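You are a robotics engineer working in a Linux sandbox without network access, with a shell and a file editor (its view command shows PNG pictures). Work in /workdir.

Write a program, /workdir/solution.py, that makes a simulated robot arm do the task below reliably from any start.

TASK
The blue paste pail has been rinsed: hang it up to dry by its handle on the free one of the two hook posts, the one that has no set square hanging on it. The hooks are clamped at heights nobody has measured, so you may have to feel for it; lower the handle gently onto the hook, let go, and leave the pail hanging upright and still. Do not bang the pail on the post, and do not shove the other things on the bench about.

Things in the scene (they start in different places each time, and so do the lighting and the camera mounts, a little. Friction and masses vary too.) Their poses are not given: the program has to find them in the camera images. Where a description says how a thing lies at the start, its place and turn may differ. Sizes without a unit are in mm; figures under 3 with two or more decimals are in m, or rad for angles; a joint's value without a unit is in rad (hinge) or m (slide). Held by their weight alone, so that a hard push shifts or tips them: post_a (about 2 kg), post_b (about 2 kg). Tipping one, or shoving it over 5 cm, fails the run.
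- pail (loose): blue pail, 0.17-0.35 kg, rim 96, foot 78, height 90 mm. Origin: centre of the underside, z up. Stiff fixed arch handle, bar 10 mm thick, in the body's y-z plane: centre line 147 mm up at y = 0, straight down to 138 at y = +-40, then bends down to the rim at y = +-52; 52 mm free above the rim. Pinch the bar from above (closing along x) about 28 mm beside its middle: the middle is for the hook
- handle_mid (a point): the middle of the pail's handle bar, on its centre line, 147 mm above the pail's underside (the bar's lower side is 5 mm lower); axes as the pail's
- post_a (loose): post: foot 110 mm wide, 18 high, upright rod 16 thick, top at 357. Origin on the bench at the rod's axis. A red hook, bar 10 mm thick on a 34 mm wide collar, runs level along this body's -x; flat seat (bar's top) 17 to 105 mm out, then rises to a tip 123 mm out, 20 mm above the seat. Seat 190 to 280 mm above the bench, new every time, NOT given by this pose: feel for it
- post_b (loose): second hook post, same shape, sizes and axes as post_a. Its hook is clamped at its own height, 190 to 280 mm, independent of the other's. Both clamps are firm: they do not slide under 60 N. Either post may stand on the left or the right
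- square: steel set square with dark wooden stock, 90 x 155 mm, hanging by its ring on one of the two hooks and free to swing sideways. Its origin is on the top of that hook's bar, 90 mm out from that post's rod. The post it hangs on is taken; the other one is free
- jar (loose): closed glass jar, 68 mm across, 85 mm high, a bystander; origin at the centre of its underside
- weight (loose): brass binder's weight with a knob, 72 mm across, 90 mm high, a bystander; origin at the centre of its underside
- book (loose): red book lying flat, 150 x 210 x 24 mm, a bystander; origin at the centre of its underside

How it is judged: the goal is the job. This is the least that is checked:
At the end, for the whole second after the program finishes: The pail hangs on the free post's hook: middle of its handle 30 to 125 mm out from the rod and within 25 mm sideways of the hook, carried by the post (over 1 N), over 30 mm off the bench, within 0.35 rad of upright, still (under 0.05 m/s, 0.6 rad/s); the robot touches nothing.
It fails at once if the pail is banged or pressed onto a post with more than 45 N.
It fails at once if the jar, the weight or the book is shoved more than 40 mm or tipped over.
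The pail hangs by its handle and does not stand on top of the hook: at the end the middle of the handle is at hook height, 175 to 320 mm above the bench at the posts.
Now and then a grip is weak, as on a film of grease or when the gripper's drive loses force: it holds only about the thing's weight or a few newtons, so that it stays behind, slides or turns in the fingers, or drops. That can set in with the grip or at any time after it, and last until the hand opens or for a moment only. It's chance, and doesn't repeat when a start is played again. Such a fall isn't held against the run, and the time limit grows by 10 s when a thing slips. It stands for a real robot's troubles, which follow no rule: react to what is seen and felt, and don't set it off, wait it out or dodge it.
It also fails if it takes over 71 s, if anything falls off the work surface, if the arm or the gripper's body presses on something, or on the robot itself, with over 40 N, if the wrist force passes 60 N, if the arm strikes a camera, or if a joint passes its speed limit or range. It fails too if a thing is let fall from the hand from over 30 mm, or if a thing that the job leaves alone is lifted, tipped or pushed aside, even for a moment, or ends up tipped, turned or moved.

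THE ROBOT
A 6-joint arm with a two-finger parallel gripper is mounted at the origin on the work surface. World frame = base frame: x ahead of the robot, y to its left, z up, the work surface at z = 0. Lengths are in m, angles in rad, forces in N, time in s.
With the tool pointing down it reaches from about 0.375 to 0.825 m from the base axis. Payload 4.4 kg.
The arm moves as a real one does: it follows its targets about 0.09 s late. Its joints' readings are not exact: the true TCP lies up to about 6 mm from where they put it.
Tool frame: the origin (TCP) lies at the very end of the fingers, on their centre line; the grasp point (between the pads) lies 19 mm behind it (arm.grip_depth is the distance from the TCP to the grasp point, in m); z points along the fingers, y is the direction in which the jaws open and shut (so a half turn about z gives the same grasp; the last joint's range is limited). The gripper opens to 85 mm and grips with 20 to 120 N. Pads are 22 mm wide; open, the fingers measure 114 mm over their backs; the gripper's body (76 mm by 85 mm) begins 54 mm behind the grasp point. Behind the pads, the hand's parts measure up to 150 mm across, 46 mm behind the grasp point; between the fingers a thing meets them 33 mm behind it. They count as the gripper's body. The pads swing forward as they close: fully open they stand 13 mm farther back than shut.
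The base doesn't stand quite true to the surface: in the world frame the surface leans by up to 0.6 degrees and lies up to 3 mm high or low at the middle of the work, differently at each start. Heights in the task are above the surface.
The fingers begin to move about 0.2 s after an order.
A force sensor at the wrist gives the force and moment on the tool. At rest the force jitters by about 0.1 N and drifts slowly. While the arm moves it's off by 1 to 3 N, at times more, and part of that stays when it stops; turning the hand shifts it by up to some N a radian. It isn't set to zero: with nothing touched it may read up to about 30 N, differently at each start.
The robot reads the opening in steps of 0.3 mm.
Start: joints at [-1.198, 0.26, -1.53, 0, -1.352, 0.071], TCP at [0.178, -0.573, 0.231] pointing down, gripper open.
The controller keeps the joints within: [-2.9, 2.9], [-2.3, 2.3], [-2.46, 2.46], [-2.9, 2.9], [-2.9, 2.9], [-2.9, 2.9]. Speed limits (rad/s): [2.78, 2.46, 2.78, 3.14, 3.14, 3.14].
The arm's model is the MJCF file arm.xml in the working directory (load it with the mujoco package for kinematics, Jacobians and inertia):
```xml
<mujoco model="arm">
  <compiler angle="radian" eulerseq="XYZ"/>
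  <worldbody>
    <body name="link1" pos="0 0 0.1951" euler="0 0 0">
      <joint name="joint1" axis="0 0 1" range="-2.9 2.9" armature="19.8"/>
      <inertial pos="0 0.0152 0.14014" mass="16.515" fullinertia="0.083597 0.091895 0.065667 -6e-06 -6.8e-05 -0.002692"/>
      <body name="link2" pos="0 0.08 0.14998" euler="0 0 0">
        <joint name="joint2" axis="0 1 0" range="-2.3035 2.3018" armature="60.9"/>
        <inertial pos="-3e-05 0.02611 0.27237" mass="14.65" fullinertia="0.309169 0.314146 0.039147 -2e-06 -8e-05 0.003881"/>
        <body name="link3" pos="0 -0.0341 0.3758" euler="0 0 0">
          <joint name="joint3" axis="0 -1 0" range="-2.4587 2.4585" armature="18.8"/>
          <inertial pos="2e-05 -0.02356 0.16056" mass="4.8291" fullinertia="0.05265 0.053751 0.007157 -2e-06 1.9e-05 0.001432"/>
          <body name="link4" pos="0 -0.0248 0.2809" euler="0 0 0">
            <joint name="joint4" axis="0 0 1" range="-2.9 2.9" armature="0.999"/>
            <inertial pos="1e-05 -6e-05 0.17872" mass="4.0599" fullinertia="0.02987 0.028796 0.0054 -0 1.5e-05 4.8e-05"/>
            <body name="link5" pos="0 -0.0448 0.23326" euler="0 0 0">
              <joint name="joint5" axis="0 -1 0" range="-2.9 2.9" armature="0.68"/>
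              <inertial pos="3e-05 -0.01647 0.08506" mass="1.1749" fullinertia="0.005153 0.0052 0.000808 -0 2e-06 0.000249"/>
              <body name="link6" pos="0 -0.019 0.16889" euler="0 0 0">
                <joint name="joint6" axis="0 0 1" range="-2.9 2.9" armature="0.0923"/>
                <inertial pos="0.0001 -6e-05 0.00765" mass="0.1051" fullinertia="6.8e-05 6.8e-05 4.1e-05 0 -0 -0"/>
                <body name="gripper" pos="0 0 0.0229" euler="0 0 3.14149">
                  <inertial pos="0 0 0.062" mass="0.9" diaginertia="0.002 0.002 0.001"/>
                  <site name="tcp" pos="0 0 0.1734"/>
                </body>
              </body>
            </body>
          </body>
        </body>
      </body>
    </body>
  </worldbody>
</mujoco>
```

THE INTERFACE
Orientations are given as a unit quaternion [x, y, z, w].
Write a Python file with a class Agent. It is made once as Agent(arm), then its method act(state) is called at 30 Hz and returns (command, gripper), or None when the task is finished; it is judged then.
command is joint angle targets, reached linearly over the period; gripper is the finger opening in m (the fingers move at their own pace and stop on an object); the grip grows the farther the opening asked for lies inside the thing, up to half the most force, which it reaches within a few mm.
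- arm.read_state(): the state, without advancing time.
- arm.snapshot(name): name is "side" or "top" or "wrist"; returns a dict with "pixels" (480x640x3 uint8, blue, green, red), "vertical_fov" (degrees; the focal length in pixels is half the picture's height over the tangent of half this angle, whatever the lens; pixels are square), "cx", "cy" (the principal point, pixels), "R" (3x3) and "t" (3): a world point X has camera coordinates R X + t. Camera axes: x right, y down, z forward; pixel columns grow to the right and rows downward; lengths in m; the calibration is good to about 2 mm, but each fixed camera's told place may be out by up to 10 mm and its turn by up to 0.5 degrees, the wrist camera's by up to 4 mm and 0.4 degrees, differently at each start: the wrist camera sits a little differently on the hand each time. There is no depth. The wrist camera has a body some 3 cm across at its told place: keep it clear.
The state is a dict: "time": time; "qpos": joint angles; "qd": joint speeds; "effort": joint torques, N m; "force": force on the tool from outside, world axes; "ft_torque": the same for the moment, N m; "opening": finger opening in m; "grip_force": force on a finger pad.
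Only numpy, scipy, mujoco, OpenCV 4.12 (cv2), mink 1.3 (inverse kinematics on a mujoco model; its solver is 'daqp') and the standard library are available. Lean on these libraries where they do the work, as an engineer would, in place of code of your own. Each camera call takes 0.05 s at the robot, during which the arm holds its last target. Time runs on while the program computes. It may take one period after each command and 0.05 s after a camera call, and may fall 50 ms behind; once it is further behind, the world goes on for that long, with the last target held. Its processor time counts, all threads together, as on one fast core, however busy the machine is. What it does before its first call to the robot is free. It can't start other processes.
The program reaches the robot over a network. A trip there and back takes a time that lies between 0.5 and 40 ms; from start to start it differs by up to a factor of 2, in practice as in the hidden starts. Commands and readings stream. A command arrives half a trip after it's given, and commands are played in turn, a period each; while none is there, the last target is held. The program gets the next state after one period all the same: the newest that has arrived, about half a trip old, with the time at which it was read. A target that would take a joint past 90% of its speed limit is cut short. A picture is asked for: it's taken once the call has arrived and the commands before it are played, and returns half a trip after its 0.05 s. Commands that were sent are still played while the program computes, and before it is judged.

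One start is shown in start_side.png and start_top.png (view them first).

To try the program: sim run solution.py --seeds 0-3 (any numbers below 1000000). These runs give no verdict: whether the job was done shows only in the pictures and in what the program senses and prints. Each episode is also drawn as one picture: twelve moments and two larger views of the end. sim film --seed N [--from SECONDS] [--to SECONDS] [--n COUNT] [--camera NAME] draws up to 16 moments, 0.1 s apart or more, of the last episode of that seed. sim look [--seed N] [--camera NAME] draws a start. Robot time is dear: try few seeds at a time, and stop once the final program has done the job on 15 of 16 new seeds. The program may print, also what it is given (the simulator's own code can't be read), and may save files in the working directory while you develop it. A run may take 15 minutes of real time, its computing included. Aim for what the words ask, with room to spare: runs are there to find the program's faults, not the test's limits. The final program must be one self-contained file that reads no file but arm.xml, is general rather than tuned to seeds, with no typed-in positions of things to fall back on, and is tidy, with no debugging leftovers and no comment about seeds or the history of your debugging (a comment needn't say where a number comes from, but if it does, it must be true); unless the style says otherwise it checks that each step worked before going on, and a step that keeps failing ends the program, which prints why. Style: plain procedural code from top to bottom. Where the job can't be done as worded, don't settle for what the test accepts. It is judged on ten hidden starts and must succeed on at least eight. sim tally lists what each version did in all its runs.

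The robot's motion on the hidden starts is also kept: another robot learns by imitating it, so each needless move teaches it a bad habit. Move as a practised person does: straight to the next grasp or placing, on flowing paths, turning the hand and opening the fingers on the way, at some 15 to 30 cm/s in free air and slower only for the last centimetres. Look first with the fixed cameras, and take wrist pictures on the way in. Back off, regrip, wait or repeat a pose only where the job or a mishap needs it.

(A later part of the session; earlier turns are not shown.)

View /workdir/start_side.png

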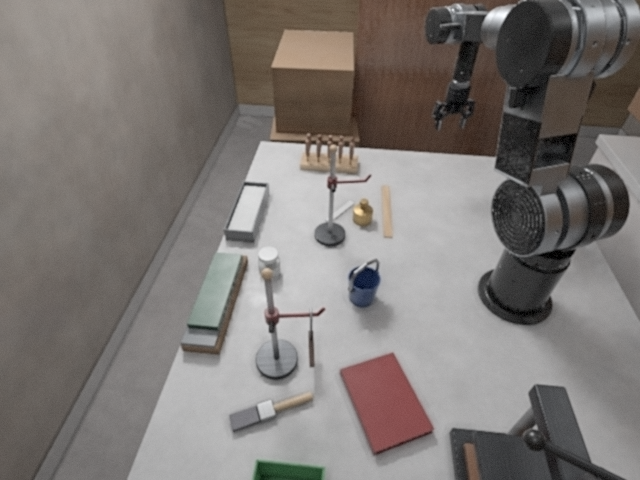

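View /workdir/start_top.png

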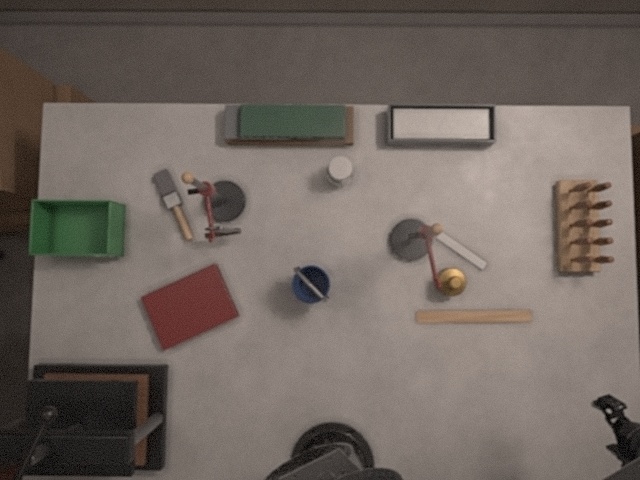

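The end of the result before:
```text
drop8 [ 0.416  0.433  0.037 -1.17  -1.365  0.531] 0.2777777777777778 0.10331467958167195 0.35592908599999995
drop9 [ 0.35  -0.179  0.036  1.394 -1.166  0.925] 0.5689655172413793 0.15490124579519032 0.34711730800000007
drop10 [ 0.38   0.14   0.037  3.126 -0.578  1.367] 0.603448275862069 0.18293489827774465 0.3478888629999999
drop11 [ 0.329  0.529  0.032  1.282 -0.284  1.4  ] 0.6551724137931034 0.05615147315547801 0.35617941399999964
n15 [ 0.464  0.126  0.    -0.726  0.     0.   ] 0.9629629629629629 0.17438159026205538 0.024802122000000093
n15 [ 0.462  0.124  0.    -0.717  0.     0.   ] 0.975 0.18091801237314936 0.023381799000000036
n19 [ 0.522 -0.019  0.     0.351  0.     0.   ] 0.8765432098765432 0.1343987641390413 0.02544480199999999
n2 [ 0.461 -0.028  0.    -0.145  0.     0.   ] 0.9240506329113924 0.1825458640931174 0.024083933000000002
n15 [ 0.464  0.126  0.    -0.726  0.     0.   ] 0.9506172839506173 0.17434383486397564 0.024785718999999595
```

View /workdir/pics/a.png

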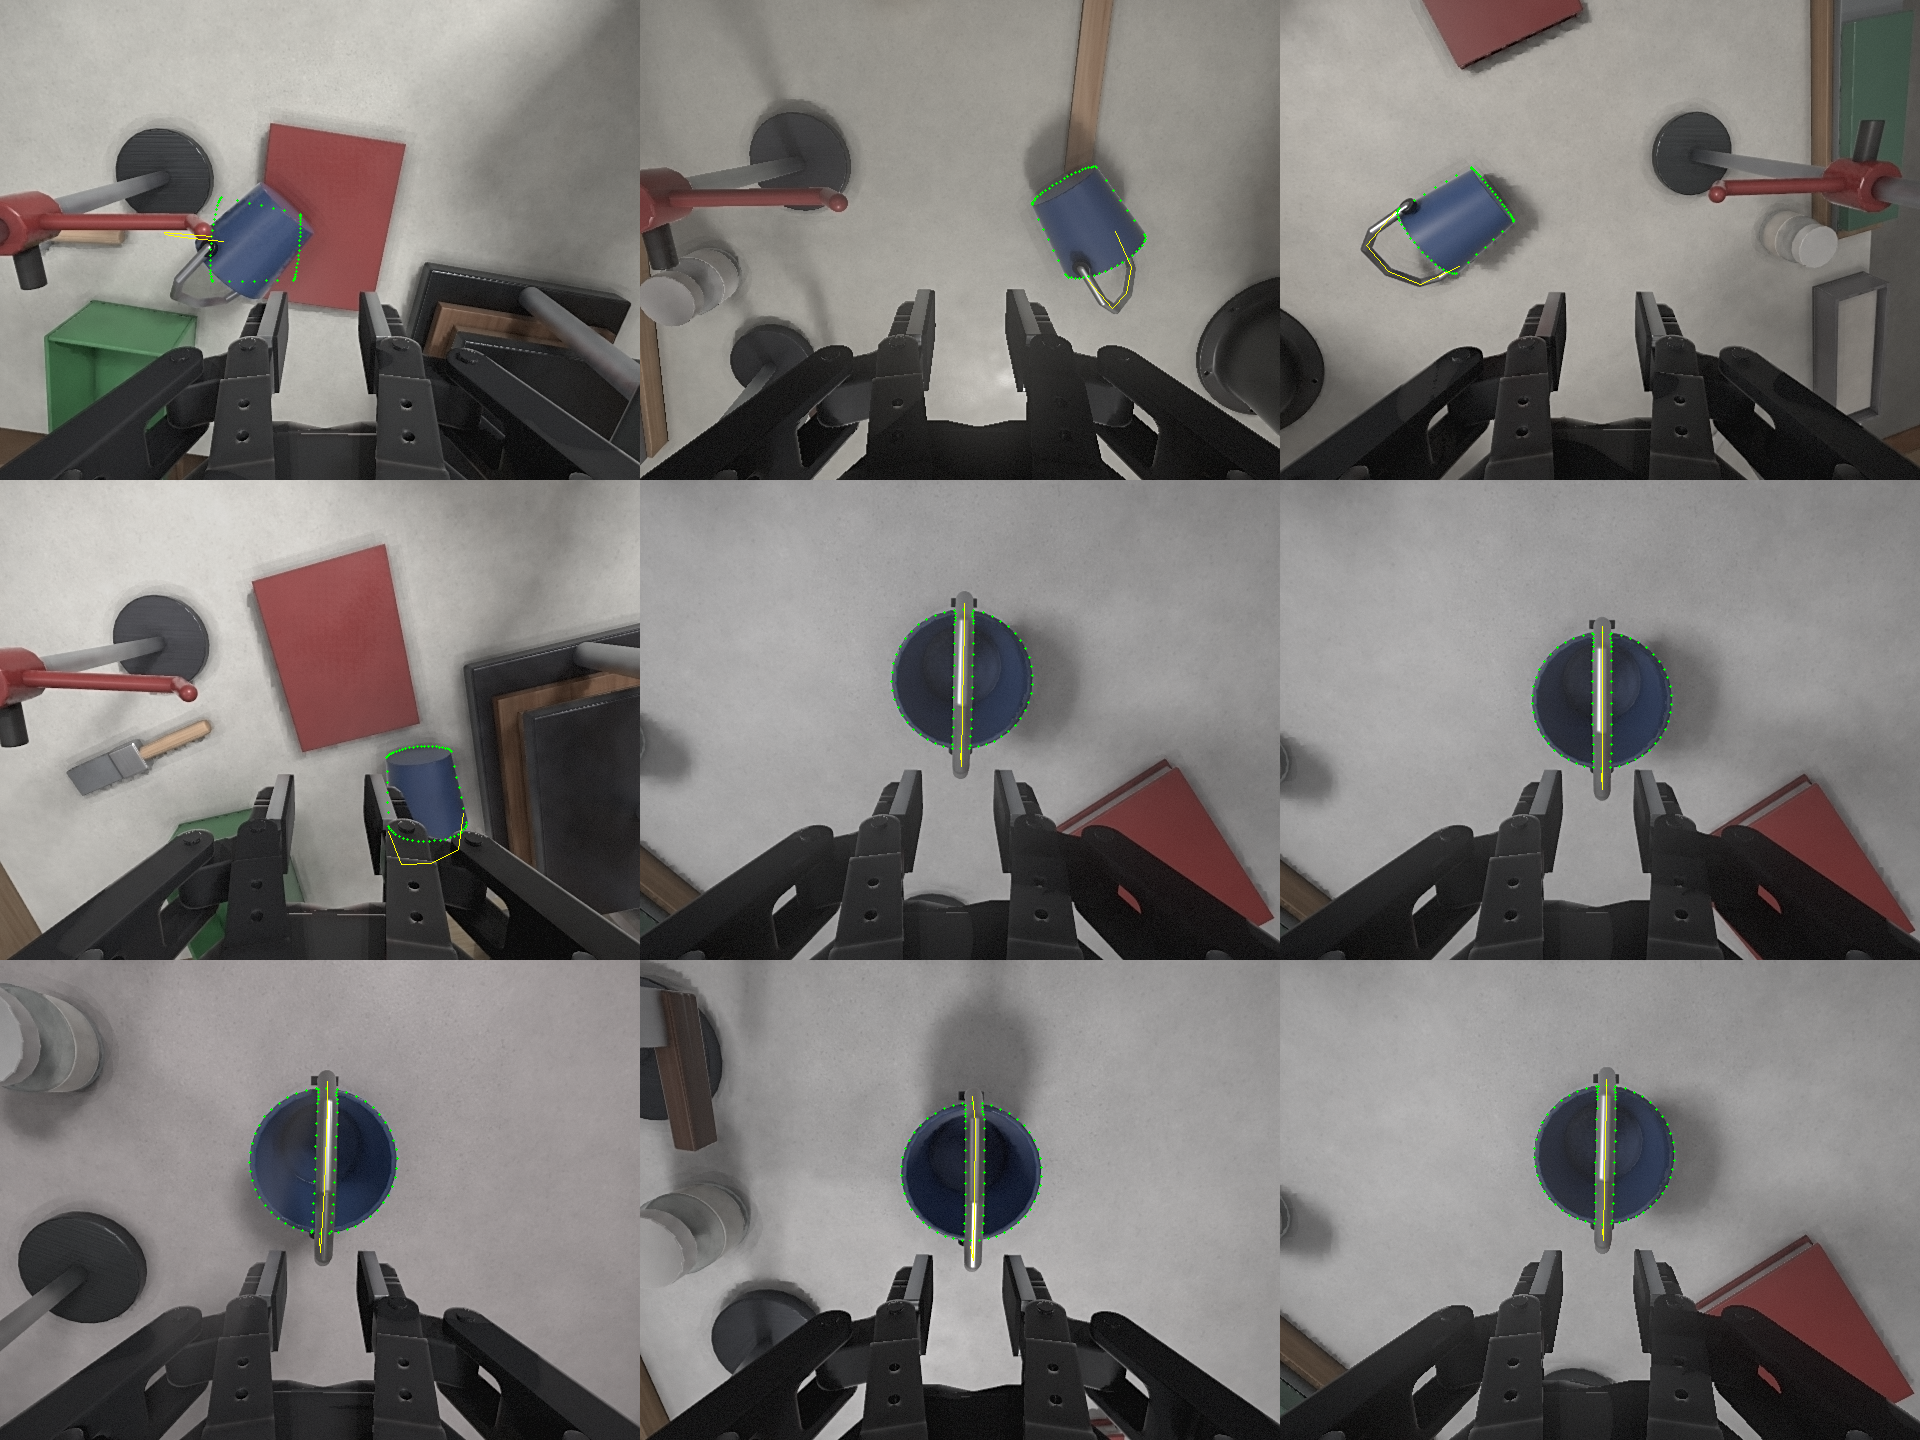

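```bash
cd /workdir; ls; cat head.py; cat mot.py
```

```bash
cd /workdir; python - <<'E'
s=open('vis.py').read()
s=s.replace("share = np.linspace(0.2, 0.8, 5)[:, None]","share = np.linspace(0.1, 0.9, 12)[:, None]").replace("np.tile(normal, (5, 1))","np.tile(normal, (len(share), 1))").replace("np.full(5, not overhead","np.full(len(share), not overhead")
a=s.index("    centre = back_project(view, blob, (RIM_R");b=s.index("    bodies.sort")
s=s[:a]+'''    flat = ((RIM_R + FOOT_R) / 2, np.pi / 2 - np.arctan2(RIM_R - FOOT_R, RIM_Z))
    propped = (0.06, 1.85)    # its foot up on the book
    bodies = [fit_lying([view], lying_pose(back_project(view, blob, height), heading, pitch, 0), [0])
              for height, pitch in (flat, propped)
              for heading in np.linspace(0, 2 * np.pi, 16, endpoint=False)]
'''+s[b:]
s=s.replace("bodies[:4]","bodies[:6]").replace("[0.02, 0.02, 0.008, 0.3, 0.08]","[0.02, 0.02, 0.008, 0.3, 0.1]")
open('vis.py','w').write(s)
E
python t3.py
```

View /workdir/pics/a.png

```text
arm.xml
cal.py
cap.py
data
dbg.py
dev.py
go.sh
head.py
inj1.py
keep
logs
map.txt
mot.py
out.txt
pics
solution.py
start_side.png
start_top.png
t1.py
t2.py
t3.py
u.py
vis.py
w.py
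"""Hang the blue pail by its handle on the free hook post."""
import itertools
from types import SimpleNamespace

import cv2
import mink
import mujoco
import numpy as np
from scipy.ndimage import gaussian_filter1d
from scipy.spatial.transform import Rotation

cv2.setNumThreads(1)

DT = 1 / 30
UP = np.array([0.0, 0.0, 1.0])

# Sizes of the things (m).
RIM_R, FOOT_R, RIM_Z, HANDLE_Z, BAR_R = 0.048, 0.039, 0.090, 0.147, 0.005
HANDLE = np.array([[0, -0.052, 0.090], [0, -0.040, 0.138], [0, 0, 0.147],
                   [0, 0.040, 0.138], [0, 0.052, 0.090]])
COLLAR_R, SEAT_END, TIP_OUT, TIP_RISE, POST_TOP = 0.017, 0.105, 0.123, 0.020, 0.357
SQUARE_OUT = 0.090
WEIGHT_R, WEIGHT_TOP = 0.036, 0.090

# The hand's frame has its origin at the TCP, z toward the wrist and x toward the camera.
HAND_TO_TOOL = np.diag([1.0, -1.0, -1.0])
HAND_BOXES = np.array([            # centre and half sizes, fingers half open
    [0.000, 0, 0.022, 0.014, 0.038, 0.022],    # fingers
    [0.000, 0, 0.074, 0.020, 0.068, 0.028],    # finger linkage
    [0.000, 0, 0.125, 0.038, 0.043, 0.052],    # body
    [0.065, 0, 0.145, 0.030, 0.020, 0.022],    # camera
    [0.000, 0, 0.290, 0.050, 0.050, 0.115]])   # wrist

# How the job is done (m, m/s, N).
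PINCH = np.array([0, -0.028, 0.1407])   # where the pads take the bar, in the pail's frame
PINCH_DEPTH = 0.016                     # from the finger ends to the bar's centre line
OPEN, LOOSE, SHUT = 0.042, 0.030, 0.0
THREAD_LIFT = 0.031                     # bar over seat: equal room at the hook's tip and the rim
HANG_OUT = 0.090
OVERRUN = 0.007
PAST_TIP = 0.045
MARGIN = 0.025
FREE_SPEED, TURN_SPEED, ACCELERATION = 0.28, 1.5, 0.6


class Failure(Exception):
    """A step that cannot be made to work."""


# ---------------------------------------------------------------- planning

def obstacle_balls(scene):
    """Posts, hooks, square and weight as rows of (x, y, z, radius)."""
    balls = []
    for hook in (scene.hook, scene.taken):
        out = np.append(np.linspace(0.02, SEAT_END, 7), [0.114, TIP_OUT])
        rise = np.interp(out, [SEAT_END, TIP_OUT], [0, TIP_RISE]) - BAR_R
        balls += [[*point, BAR_R] for point in hook_points(hook, out, 0, rise)]
        balls += [[*hook[:2], z, 0.012] for z in np.linspace(0.03, POST_TOP - 0.01, 11)]
        balls += [[*hook[:3], 0.022]]
    beside, below = np.meshgrid([-0.05, -0.025, 0, 0.025, 0.05], [0.09, 0.125, 0.16])
    beside, below = np.append(beside, [0, 0, -0.02, 0.02]), np.append(below, [0.005, 0.03, 0.055, 0.055])
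    balls += [[*point, 0.012] for point in hook_points(scene.taken, SQUARE_OUT, beside, -below)]
    if scene.weight is not None:
        balls += [[*scene.weight[:2], 0.035, WEIGHT_R + 0.006],
                  [*scene.weight[:2], WEIGHT_TOP - 0.016, 0.016]]
    return np.array(balls)


def all_axes(poses):
    tilt = Rotation.from_rotvec(np.column_stack([poses[:, 4:], np.zeros(len(poses))]))
    return (Rotation.from_euler("z", poses[:, 3:4]) * tilt).as_matrix()


def clearance(hands, balls, held=None):
    """Room between the obstacles and the hand, with the pail if one is held, at each pose."""
    local = ((balls[None, :, :3] - hands[:, None, :3]) @ all_axes(hands)).astype(np.float32)
    gap = np.full(local.shape[:2], np.inf, np.float32)
    for box in HAND_BOXES.astype(np.float32):
        beyond = np.maximum(np.abs(local - box[:3]) - box[3:], 0)
        gap = np.minimum(gap, np.sqrt(np.einsum("pbk,pbk->pb", beyond, beyond)))
    if held is not None:
        x, y, z = np.moveaxis((local - held[:3]) @ axes_of(held), 2, 0)
        radius = np.interp(z, [0, RIM_Z], [FOOT_R, RIM_R])
        body = np.hypot(np.maximum(np.hypot(x, y) - radius, 0), z - np.clip(z, 0, RIM_Z))
        arch = np.sqrt(x ** 2 + np.maximum(np.abs(y) - 0.052, 0) ** 2
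                       + (z - np.clip(z, RIM_Z - 0.01, HANDLE_Z)) ** 2) - BAR_R
        gap = np.minimum(gap, np.minimum(body, arch))
    return (gap - balls[:, 3]).min(axis=1)


def crowding(room):
    """Zero for poses that keep the margin, one for poses that touch."""
    return np.mean(np.maximum(1 - room / MARGIN, 0) ** 3)


def rounded(corners, cuts, count):
    """Evenly spaced points along a polygon whose corners are cut by curves."""
    points = [corners[:1]]
    t = np.linspace(0, 1, 16)[:, None]
    lengths = np.linalg.norm(np.diff(corners, axis=0), axis=1)
    limits = lengths * np.array([0.9] + [0.5] * (len(lengths) - 2) + [0.9])[:len(lengths)]
    for k, cut in enumerate(cuts, 1):
        before = corners[k] + unit(corners[k - 1] - corners[k]) * min(cut[0], limits[k - 1])
        after = corners[k] + unit(corners[k + 1] - corners[k]) * min(cut[1], limits[k])
        points.append((1 - t) ** 2 * before + 2 * t * (1 - t) * corners[k] + t ** 2 * after)
    points = np.vstack(points + [corners[-1:]])
    run = path_run(points)
    return np.column_stack([np.interp(np.linspace(0, run[-1], count), run, c) for c in points.T])


def path_run(path):
    return np.append(0, np.cumsum(np.linalg.norm(np.diff(path[:, :3], axis=0), axis=1)))


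def hand_path(start, goal, corners, cuts, count, steady=(0.0, 0.0)):
    """Hand poses through rounded corners. The hand turns on the way, but not within the
    `steady` distances of the start and the goal."""
    points = rounded(np.array([start[:3], *corners, goal[:3]]), cuts, count)
    run = path_run(points)
    first = min(steady[0], 0.2 * run[-1])
    last = max(run[-1] - steady[1], first + 0.3 * run[-1])
    share = np.clip((run - first) / (last - first + 1e-9), 0, 1)[:, None]
    return np.hstack([points, start[3:] + share ** 2 * (3 - 2 * share) * (goal[3:] - start[3:])])


def best_path(start, goal, options, cuts, steady, balls, held=None):
    """The shortest roomy path among the options, each a list of corners."""
    best = (np.inf, None)
    paths = [hand_path(start, goal, corners, cuts, 48, steady) for corners in options]
    for length, k in sorted((path_run(path)[-1], k) for k, path in enumerate(paths)):
        if length >= best[0]:
            break
        path = paths[k]
        inside_reach = max(0.36 - np.hypot(path[:, 0], path[:, 1]).min(), 0)
        cost = length * (1 + 30 * crowding(clearance(path, balls, held))) + 5 * inside_reach
        best = min(best, (cost, k))
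    return hand_path(start, goal, options[best[1]], cuts, 240, steady)


def solve_joints(robot, hand, joints, rounds):
    """Joint angles for a hand pose, starting from `joints`, and the error that is left."""
    robot.model.update(joints)
    rotation = mink.SO3.from_matrix(axes_of(hand) @ HAND_TO_TOOL)
    robot.task.set_target(mink.SE3.from_rotation_and_translation(rotation, hand[:3]))
    for _ in range(rounds):
        step = mink.solve_ik(robot.model, [robot.task], 1.0, "daqp", 1e-6, limits=robot.limits)
        robot.model.integrate_inplace(step, 1.0)
    return robot.model.q.copy(), np.linalg.norm(robot.task.compute_error(robot.model))


def unwound(hand):
    """The same hand pose with its yaw counted as the last joint has to turn for it."""
    bearing = np.arctan2(hand[1], hand[0])
    return np.concatenate([hand[:3], [bearing + wrap(hand[3] - bearing)], hand[4:]])


def reachable(robot, hand):
    bearing = np.arctan2(hand[1], hand[0])
    seed = np.array([bearing, 0.3, -1.7, 0, -1.15, np.clip(bearing - hand[3], -2.7, 2.7)])
    joints, error = solve_joints(robot, hand, seed, 7)
    return error < 0.002 and np.all(np.abs(joints) < robot.range - 0.08)


def pinch(lean_along, lean_across):
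    """The hand's pose in the pail's frame, leaning along the bar and across it."""
    axes = rot_vec([0, lean_across, 0]) @ rot_vec([lean_along, 0, 0]) @ rot_z(np.pi / 2)
    return pose_from(PINCH - PINCH_DEPTH * axes[:, 2], axes)


def hanging(hook, flip, out, lift):
    """The pail upright with its handle's middle `out` from the rod and `lift` over the seat."""
    origin = hook_points(hook, out, 0.0, lift + BAR_R - HANDLE_Z)
    return np.concatenate([origin, [hook[3] + flip, 0, 0]])


def choose_grip(robot, scene, pail):
    """The side to pinch on and the lean of the hand that need the least turning and leave
    room both at the pail and at the hook. Returns the pail's pose as named for that side,
    the hand's pose in the pail's frame, and which way round the pail goes on the hook."""
    balls, ranked = obstacle_balls(scene), []
    for side, along, across in itertools.product((0, np.pi), (0, 0.22), (0, -0.2, 0.2, -0.4, 0.4)):
        named, grip = pail + [0, 0, 0, side, 0, 0], pinch(along, across)
        take = unwound(compose(named, grip))
        way_in = np.array([shifted(take, axes_of(take)[:, 2] * d) for d in (0, 0.02, 0.04)])
        cost = 5 * crowding(clearance(way_in, balls)) + 0.3 * np.hypot(along, across)
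        for flip in (0, np.pi):
            hands = np.array([unwound(compose(hanging(scene.hook, flip, out, THREAD_LIFT), grip))
                              for out in (0.2, HANG_OUT)])
            turning = abs(take[3] - robot.hand[3]) + 2 * abs(hands[0, 3] - take[3])
            total = cost + 0.02 * turning + crowding(3 * clearance(hands, balls))
            ranked.append((total, named, grip, flip, [take, *hands]))
    for _, named, grip, flip, hands in sorted(ranked, key=lambda entry: entry[0]):
        if all(reachable(robot, hand) for hand in hands):
            return named, grip, flip
    raise Failure("no grip on the handle is within reach")


def toward_base(point):
    return -unit(np.asarray(point) * [1, 1, 0])


def plan_reach(robot, scene, take):
    """A path that ends by coming down on the handle along the fingers."""
    start, options = robot.hand, []
    above = take[:3] + 0.09 * axes_of(take)[:, 2]
    for back, bow, hop in itertools.product((0, 0.03, 0.06), (0, -0.05, 0.05, 0.1), (0, 0.08)):
        entry = above + back * toward_base(above)
        middle = (start[:3] + entry) / 2
        options.append([middle + bow * toward_base(middle) + hop * UP, entry,
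                        take[:3] + 0.035 * axes_of(take)[:, 2]])
    return best_path(start, take, options, [(1, 1), (0.12, 1), (1, 0.01)], (0.0, 0.09),
                     obstacle_balls(scene))


def plan_carry(robot, scene, grip, flip):
    """A path up from the bench, round to the front of the hook, over its tip and to its seat."""
    def hand_at(out, lift):
        return unwound(compose(hanging(scene.hook, flip, out, lift), grip))

    start, goal, options = robot.hand, hand_at(HANG_OUT, -OVERRUN), []
    mouth, inside = hand_at(0.15, THREAD_LIFT)[:3], hand_at(0.106, THREAD_LIFT)[:3]
    over = hand_at(HANG_OUT, 0.014)[:3]
    fronts = [hand_at(out, THREAD_LIFT + extra)[:3] for out, extra in ((0.2, 0), (0.23, 0), (0.21, 0.025))]
    for back, bow, front in itertools.product((0, 0.03, 0.06), (0, 0.04, 0.08, 0.13), fronts):
        lifted = start[:3] + back * toward_base(start[:3]) + UP * max(0.105, 0.7 * (front[2] - start[2]))
        middle = (lifted + front) / 2
        options.append([lifted, middle + bow * toward_base(middle), front, mouth, inside, over])
    return best_path(start, goal, options, [(0.06, 0.08), (1, 1), (0.08, 1), (1, 0.01), (0.012, 1), (1, 0.006)],
                     (0.02, 0.14), obstacle_balls(scene), invert(grip))


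# ---------------------------------------------------------------- moving

def tick(robot, hand=None):
    """Send one command and take in the next state."""
    if hand is not None:
        robot.hand = hand
        robot.joints, _ = solve_joints(robot, hand, robot.joints, 2)
    robot.state = yield robot.joints, robot.fingers
    robot.forces.append(robot.state["force"])


def timed(path, slow_zones):
    """The path sampled at the control rate, with the distance left at each sample.
    `slow_zones` pairs distances from the end with the speeds allowed there."""
    run = path_run(path)
    step = run[1:] - run[:-1] + 1e-9
    turn = np.linalg.norm(np.gradient(path[:, 3:], axis=0), axis=1) / step.mean()
    bend = np.linalg.norm(np.gradient(unit(np.gradient(path[:, :3], axis=0)), axis=0), axis=1) / step.mean()
    speed = np.minimum.reduce([np.interp(run[-1] - run, *zip(*slow_zones)),
                               TURN_SPEED / (turn + 1e-6), np.sqrt(2 * ACCELERATION / (bend + 1e-6))])
    speed[[0, -1]] = 0
    for k in range(1, len(run)):
        speed[k] = min(speed[k], np.sqrt(speed[k - 1] ** 2 + 2 * ACCELERATION * step[k - 1]))
    for k in range(len(run) - 2, -1, -1):
        speed[k] = min(speed[k], np.sqrt(speed[k + 1] ** 2 + 2 * ACCELERATION * step[k]))
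    clock = np.append(0, np.cumsum(2 * step / (speed[1:] + speed[:-1])))
    done = np.interp(np.arange(-DT, clock[-1] + 3 * DT, DT), clock, run)
    done = np.append(gaussian_filter1d(done, 1.5, mode="nearest")[:-1], run[-1])
    return np.column_stack([np.interp(done, run, c) for c in path.T]), run[-1] - done


def new_course(path, slow_zones):
    """A path made ready to follow. Setting `aim` eases it over to a better end pose."""
    hands, lefts = timed(path, slow_zones)
    return SimpleNamespace(hands=hands, lefts=lefts, left=lefts[0], index=0.0, done=False,
                           aim=path[-1], easing=np.zeros(6), fix=np.zeros(6), trail=[path[0]])


def advance(robot, course, pace=1.0):
    """Go one period further along the course."""
    end, last = course.hands[-1], len(course.hands) - 1
    wanted = course.aim - end
    wanted[3] = wrap(wanted[3])
    course.easing += 0.35 * (wanted - course.easing)
    course.fix += 0.35 * (course.easing - course.fix)
    course.index = min(course.index + pace, last)
    k = min(int(course.index), last - 1)
    hand = course.hands[k] + (course.index - k) * (course.hands[k + 1] - course.hands[k])
    course.left = course.lefts[round(course.index)]
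    course.done = course.index == last and np.abs(wanted - course.fix).max() < 5e-4
    swung = (rot_z(course.fix[3]) - np.eye(3)) @ (hand[:3] - end[:3])
    course.trail.append(shifted(hand + course.fix, swung))
    yield from tick(robot, course.trail[-1])


def brake(robot, course):
    for pace in (0.8, 0.6, 0.4, 0.2):
        yield from advance(robot, course, pace)


def move(robot, goal, speed, corners=()):
    """A plain move through free air."""
    path = hand_path(robot.hand, goal, corners, [(0.04, 0.04)] * len(corners), 100)
    course = new_course(path, [(0, speed)])
    while not course.done:
        yield from advance(robot, course)


def stop_here(robot):
    """Take back the way by which the target has run ahead of the hand."""
    yield from tick(robot, measured_hand(robot))


def force_change(robot):
    """How the force differs from what it was a moment ago."""
    return np.mean(robot.forces[-2:], axis=0) - np.median(robot.forces[-18:-4], axis=0)


def await_fingers(robot):
    """Wait until the fingers have reached the opening ordered, or press on something."""
    for _ in range(45):
        yield from tick(robot)
        pressing = robot.fingers == SHUT and robot.state["grip_force"] > 15
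        if pressing or abs(robot.state["opening"] - robot.fingers) < 0.002:
            return


def holding(robot):
    return 0.005 < robot.state["opening"] < 0.016


def measured_hand(robot):
    robot.model.update(robot.state["qpos"])
    tool = robot.model.get_transform_frame_to_world("tcp", "site")
    return pose_from(tool.translation(), tool.rotation().as_matrix() @ HAND_TO_TOOL, robot.hand[3])


def wrist_view(robot):
    """A wrist picture and the hand's pose when it was taken."""
    view = make_view(robot.arm.snapshot("wrist"))
    axes = view["R"].T @ robot.camera_axes
    view["hand"] = pose_from(view["eye"] - axes @ robot.camera_place, axes, robot.hand[3])
    return view


# ---------------------------------------------------------------- the job

def survey(robot):
    """Find everything with the fixed cameras, and note where the wrist camera sits."""
    top, side = (make_view(robot.arm.snapshot(name)) for name in ("top", "side"))
    wrist = robot.arm.snapshot("wrist")
    robot.camera_axes = wrist["R"] @ axes_of(robot.hand)
    robot.camera_place = (-wrist["R"].T @ wrist["t"] - robot.hand[:3]) @ axes_of(robot.hand)
    blob = blue_spot(in_reach(top, top["blue"], RIM_Z))
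    if blob is None:
        raise Failure("the pail is not to be seen")
    pail, _ = fit_standing(top, blob)
    align_side_view(side, pail)
    hooks = find_hooks(top, side)
    evidence = [square_evidence([top, side], hook) for hook in hooks]
    if max(evidence) < 2 * min(evidence) + 0.1:
        raise Failure("cannot tell which hook holds the square")
    return SimpleNamespace(pail=pail, hook=hooks[np.argmin(evidence)],
                           taken=hooks[np.argmax(evidence)], weight=find_weight(top), aligned=False)


def pick_up(robot, scene):
    """Reach for the handle, looking on the way, and pinch it. Returns the pail's pose in the
    hand and which way round it goes on the hook, or None if the bar was missed."""
    pail, grip, flip = choose_grip(robot, scene, scene.pail)
    course = new_course(plan_reach(robot, scene, unwound(compose(pail, grip))),
                        [(0.015, 0.08), (0.06, 0.15), (0.16, FREE_SPEED)])
    print("plan", pail, grip, flip, scene.hook)
    robot.fingers, looks, views, planned = OPEN, [0.12, 0.045], [], pail
    while not course.done:
        if looks and course.left <= looks[0]:
            looks.pop(0)
            views.append(wrist_view(robot))
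            pail, match = fit_outline(views, "blue", pail_outline, pail, [0.015, 0.015, 0.005, 0.2, 0, 0],
                                      (30, 16, 8, 4) if looks else (12, 6, 3))
            print("pail", robot.state["time"], pail, match)
            course.aim = compose(pail, grip)
            if not looks and match < 0.3:
                yield from brake(robot, course)
                return None
        if course.left < 0.003:
            robot.fingers = SHUT
        yield from advance(robot, course)
        if np.linalg.norm(force_change(robot)) > 10:
            yield from stop_here(robot)
            return None
    if not scene.aligned:
        error = np.append(pail[:3] - planned[:3], 0)
        scene.hook, scene.taken, scene.aligned = scene.hook + error, scene.taken + error, True
    view = wrist_view(robot)
    scene.pail, match = fit_outline([view], "blue", pail_outline, pail, [0.004, 0.004, 0.003, 0.05, 0, 0], (6, 3))
    yield from await_fingers(robot)
    held = compose(invert(view["hand"]), scene.pail)
    print("grip", robot.state["time"], robot.state["opening"], robot.state["grip_force"], held - invert(grip), match)
    return (held, flip) if holding(robot) else None


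def slipped_pose(held, slip):
    """The pail in the hand after sliding (x, y, z) and turning about the pinched point."""
    pivot = np.concatenate([UP * PINCH_DEPTH + slip[:3], [0, 0, slip[3]]])
    return compose(pivot, shifted(held, -UP * PINCH_DEPTH))


def measure_slip(view, held):
    """How the pail has moved in the fingers, and how well that matches the picture."""
    def outline(slip, eye):
        return pail_outline(compose(view["hand"], slipped_pose(held, slip)), eye)

    slip, match = fit_outline([view], "blue", outline, np.zeros(4), [0.001, 0.004, 0.008, 0.2], (28, 14, 6, 3))
    print("   slip", slip, match)
    return slip, match


def carry_to_hook(robot, scene, held, flip):
    """Lift the pail, thread its handle over the hook's tip and lower it until the hook bears.
    Returns how that ended, and the way that the hand came."""
    course = new_course(plan_carry(robot, scene, invert(held), flip),
                        [(0.010, 0.012), (0.018, 0.03), (0.04, 0.07), (0.14, 0.12), (0.22, FREE_SPEED)])
    start, looks, views = course.left, [0.15, 0.11, 0.075, 0.036], []
    lifted, squeeze, pace = False, [], 1.0
    while not course.done:
        squeeze.append(robot.state["grip_force"])
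        jolted = len(squeeze) > 12 and abs(squeeze[-7] - squeeze[-8]) > 4
        hook_due = looks and course.left <= looks[0]
        if hook_due or jolted or (not lifted and course.left < start - 0.04):
            lifted, squeeze = True, squeeze[-7:] if jolted else squeeze
            view = wrist_view(robot)
            slip, match = measure_slip(view, held)
            firm = match > 0.4 and abs(slip[2]) < 0.005 and abs(slip[3]) < 0.1
            if not firm and course.left > PAST_TIP:
                yield from brake(robot, course)
                return "the pail slipped", course.trail
            if hook_due:
                looks.pop(0)
                views.append(view)
                hook, hook_match = fit_outline(views[-2:], "red", hook_outline, scene.hook, [0.01, 0.01, 0.005, 0.1],
                                               (40, 20, 10, 4) if len(views) < 3 else (12, 6, 3))
                print("hook", robot.state["time"], hook, hook_match)
                if hook_match > 0.3:
                    scene.hook = hook
                elif len(views) == 2:
                    yield from brake(robot, course)
                    return "the hook was not where expected", course.trail
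            if match > 0.4:
                course.aim = compose(hanging(scene.hook, flip, HANG_OUT, -OVERRUN), invert(held))
                moved = to_world(slipped_pose(held, slip), UP * HANDLE_Z) - to_world(held, UP * HANDLE_Z)
                course.aim = shifted(course.aim, -axes_of(course.aim) @ moved)
            else:
                pace = 0.3
        if not holding(robot):
            yield from brake(robot, course)
            return "the pail slipped out", course.trail
        yield from advance(robot, course, pace)
        push = force_change(robot)
        if course.left < PAST_TIP and push[2] > (1.5 if course.left < 2 * OVERRUN else 3):
            print("touch", robot.state["time"], measured_hand(robot)[2] - course.aim[2] - OVERRUN)
            yield from stop_here(robot)
            return "seated", course.trail
        if course.left < start - 0.06 and np.linalg.norm(push) > (4 if course.left < 0.11 else 9):
            print("bump", robot.state["time"], push, course.left)
            yield from stop_here(robot)
            return "the pail touched something", course.trail
    return "the hook was not felt", course.trail


def put_back(robot, trail):
    """Retrace the way to where the pail stood and lower it until the bench bears."""
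    path = np.array([robot.hand, *trail[::-1]])
    run = path_run(path)
    path = np.column_stack([np.interp(np.linspace(0, run[-1], 150), run, c) for c in path.T])
    course = new_course(gaussian_filter1d(path, 1.0, axis=0, mode="nearest"), [(0.015, 0.022), (0.03, 0.09), (0.1, FREE_SPEED)])
    while not course.done and holding(robot):
        yield from advance(robot, course)
        if course.left < 0.035 and force_change(robot)[2] > 4:
            yield from stop_here(robot)
            return


def let_go(robot):
    """Open the fingers and draw them up, clear of the handle."""
    robot.fingers = LOOSE
    yield from await_fingers(robot)
    yield from move(robot, shifted(robot.hand, 0.06 * axes_of(robot.hand)[:, 2]), 0.2)


def hangs_still(robot, scene, flip):
    """Whether the pail is on the hook. If it is, return once it has stopped swinging."""
    pail, seen = hanging(scene.hook, flip, HANG_OUT, 0), []
    while len(seen) < 60:
        pail, match = fit_outline([wrist_view(robot)], "blue", pail_outline, pail,
                                  [0.01, 0.01, 0.005, 0.2, 0, 0], (20, 8, 3))
        out, beside, lift = (to_world(pail, UP * HANDLE_Z) - scene.hook[:3]) @ rot_z(scene.hook[3]) * [-1, 1, 1]
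        print("hang", robot.state["time"], np.array([out, beside, lift, wrap(pail[3] - scene.hook[3] - flip), match]))
        if match < 0.25 or not (0.04 < out < TIP_OUT and abs(beside) < 0.025 and abs(lift - BAR_R) < 0.015):
            return False
        seen.append([out, beside, RIM_R * pail[3]])
        if len(seen) >= 3 and np.ptp(seen[-3:], axis=0).max() < 0.0025:
            return True
        yield from tick(robot)
    raise Failure("the pail hangs on the hook but keeps swinging")


def find_again(robot, scene):
    """Look for the pail after a mishap."""
    for _ in range(12):
        yield from tick(robot)
    view = wrist_view(robot)
    robot.arm.snapshot("side"); robot.arm.snapshot("top")
    scene.pail, match = fit_standing(view, blue_spot(view["blue"]))
    print("again", scene.pail, match)
    if match < 0.4:
        raise Failure("the pail is not standing")


def job(robot):
    robot.joints = robot.state["qpos"].copy()
    robot.hand = measured_hand(robot)
    robot.forces = [robot.state["force"]] * 18
    scene = survey(robot)
    for _ in range(4):
        taken = yield from pick_up(robot, scene)
        if taken is None:
            outcome = "the handle was missed"
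            yield from let_go(robot)
        else:
            held, flip = taken
            outcome, trail = yield from carry_to_hook(robot, scene, held, flip)
            print(outcome, robot.state["time"])
            if outcome != "seated" and holding(robot):
                yield from put_back(robot, trail)
            yield from let_go(robot)
            if (yield from hangs_still(robot, scene, flip)):
                print("The pail hangs on the free hook.")
                return
        yield from find_again(robot, scene)
    raise Failure(outcome)


class Agent:
    def __init__(self, arm):
        model = mujoco.MjModel.from_xml_path("arm.xml")
        self.robot = SimpleNamespace(
            arm=arm, model=mink.Configuration(model), limits=[mink.ConfigurationLimit(model)],
            task=mink.FrameTask("tcp", "site", position_cost=1.0, orientation_cost=0.3, lm_damping=0.1),
            range=model.jnt_range[:, 1], hand=np.zeros(6), fingers=0.085, joints=None, state=None,
            forces=[])
        self.steps = None

    def act(self, state):
        try:
            if self.steps is None:
                self.robot.state = state
                self.steps = job(self.robot)
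                return next(self.steps)
            return self.steps.send(state)
        except StopIteration:
            return None
        except Failure as failure:
            print("Stopped:", failure)
            return None
```

```text
drop8 [0.434 0.382 0.07  1.34  0.543 1.756] 0.4861111111111111 0.09905942806508393 0.720787458
drop9 [ 0.351 -0.179  0.038  1.411 -1.181  0.937] 0.6805555555555556 0.14624084616079927 0.7175545099999998
drop10 [ 0.38   0.137  0.033  3.106 -0.581  1.375] 0.7777777777777778 0.16929017808288335 0.7412141489999997
drop11 [ 0.341  0.529  0.033 -3.118  1.275  0.649] 0.4027777777777778 0.08155929546337576 0.7247371920000001
n15 [ 0.464  0.126  0.    -0.726  0.     0.   ] 0.9629629629629629 0.1743222807534039 0.024680970999999996
n15 [ 0.462  0.124  0.    -0.717  0.     0.   ] 0.975 0.18092034808360039 0.023848804
n19 [ 0.522 -0.019  0.     0.351  0.     0.   ] 0.8765432098765432 0.13444846393540502 0.024506957999999912
n2 [ 0.461 -0.028  0.    -0.145  0.     0.   ] 0.9240506329113924 0.1825660143746063 0.02508991000000016
n15 [ 0.464  0.126  0.    -0.726  0.     0.   ] 0.9506172839506173 0.174310498079285 0.024903878000000823
```

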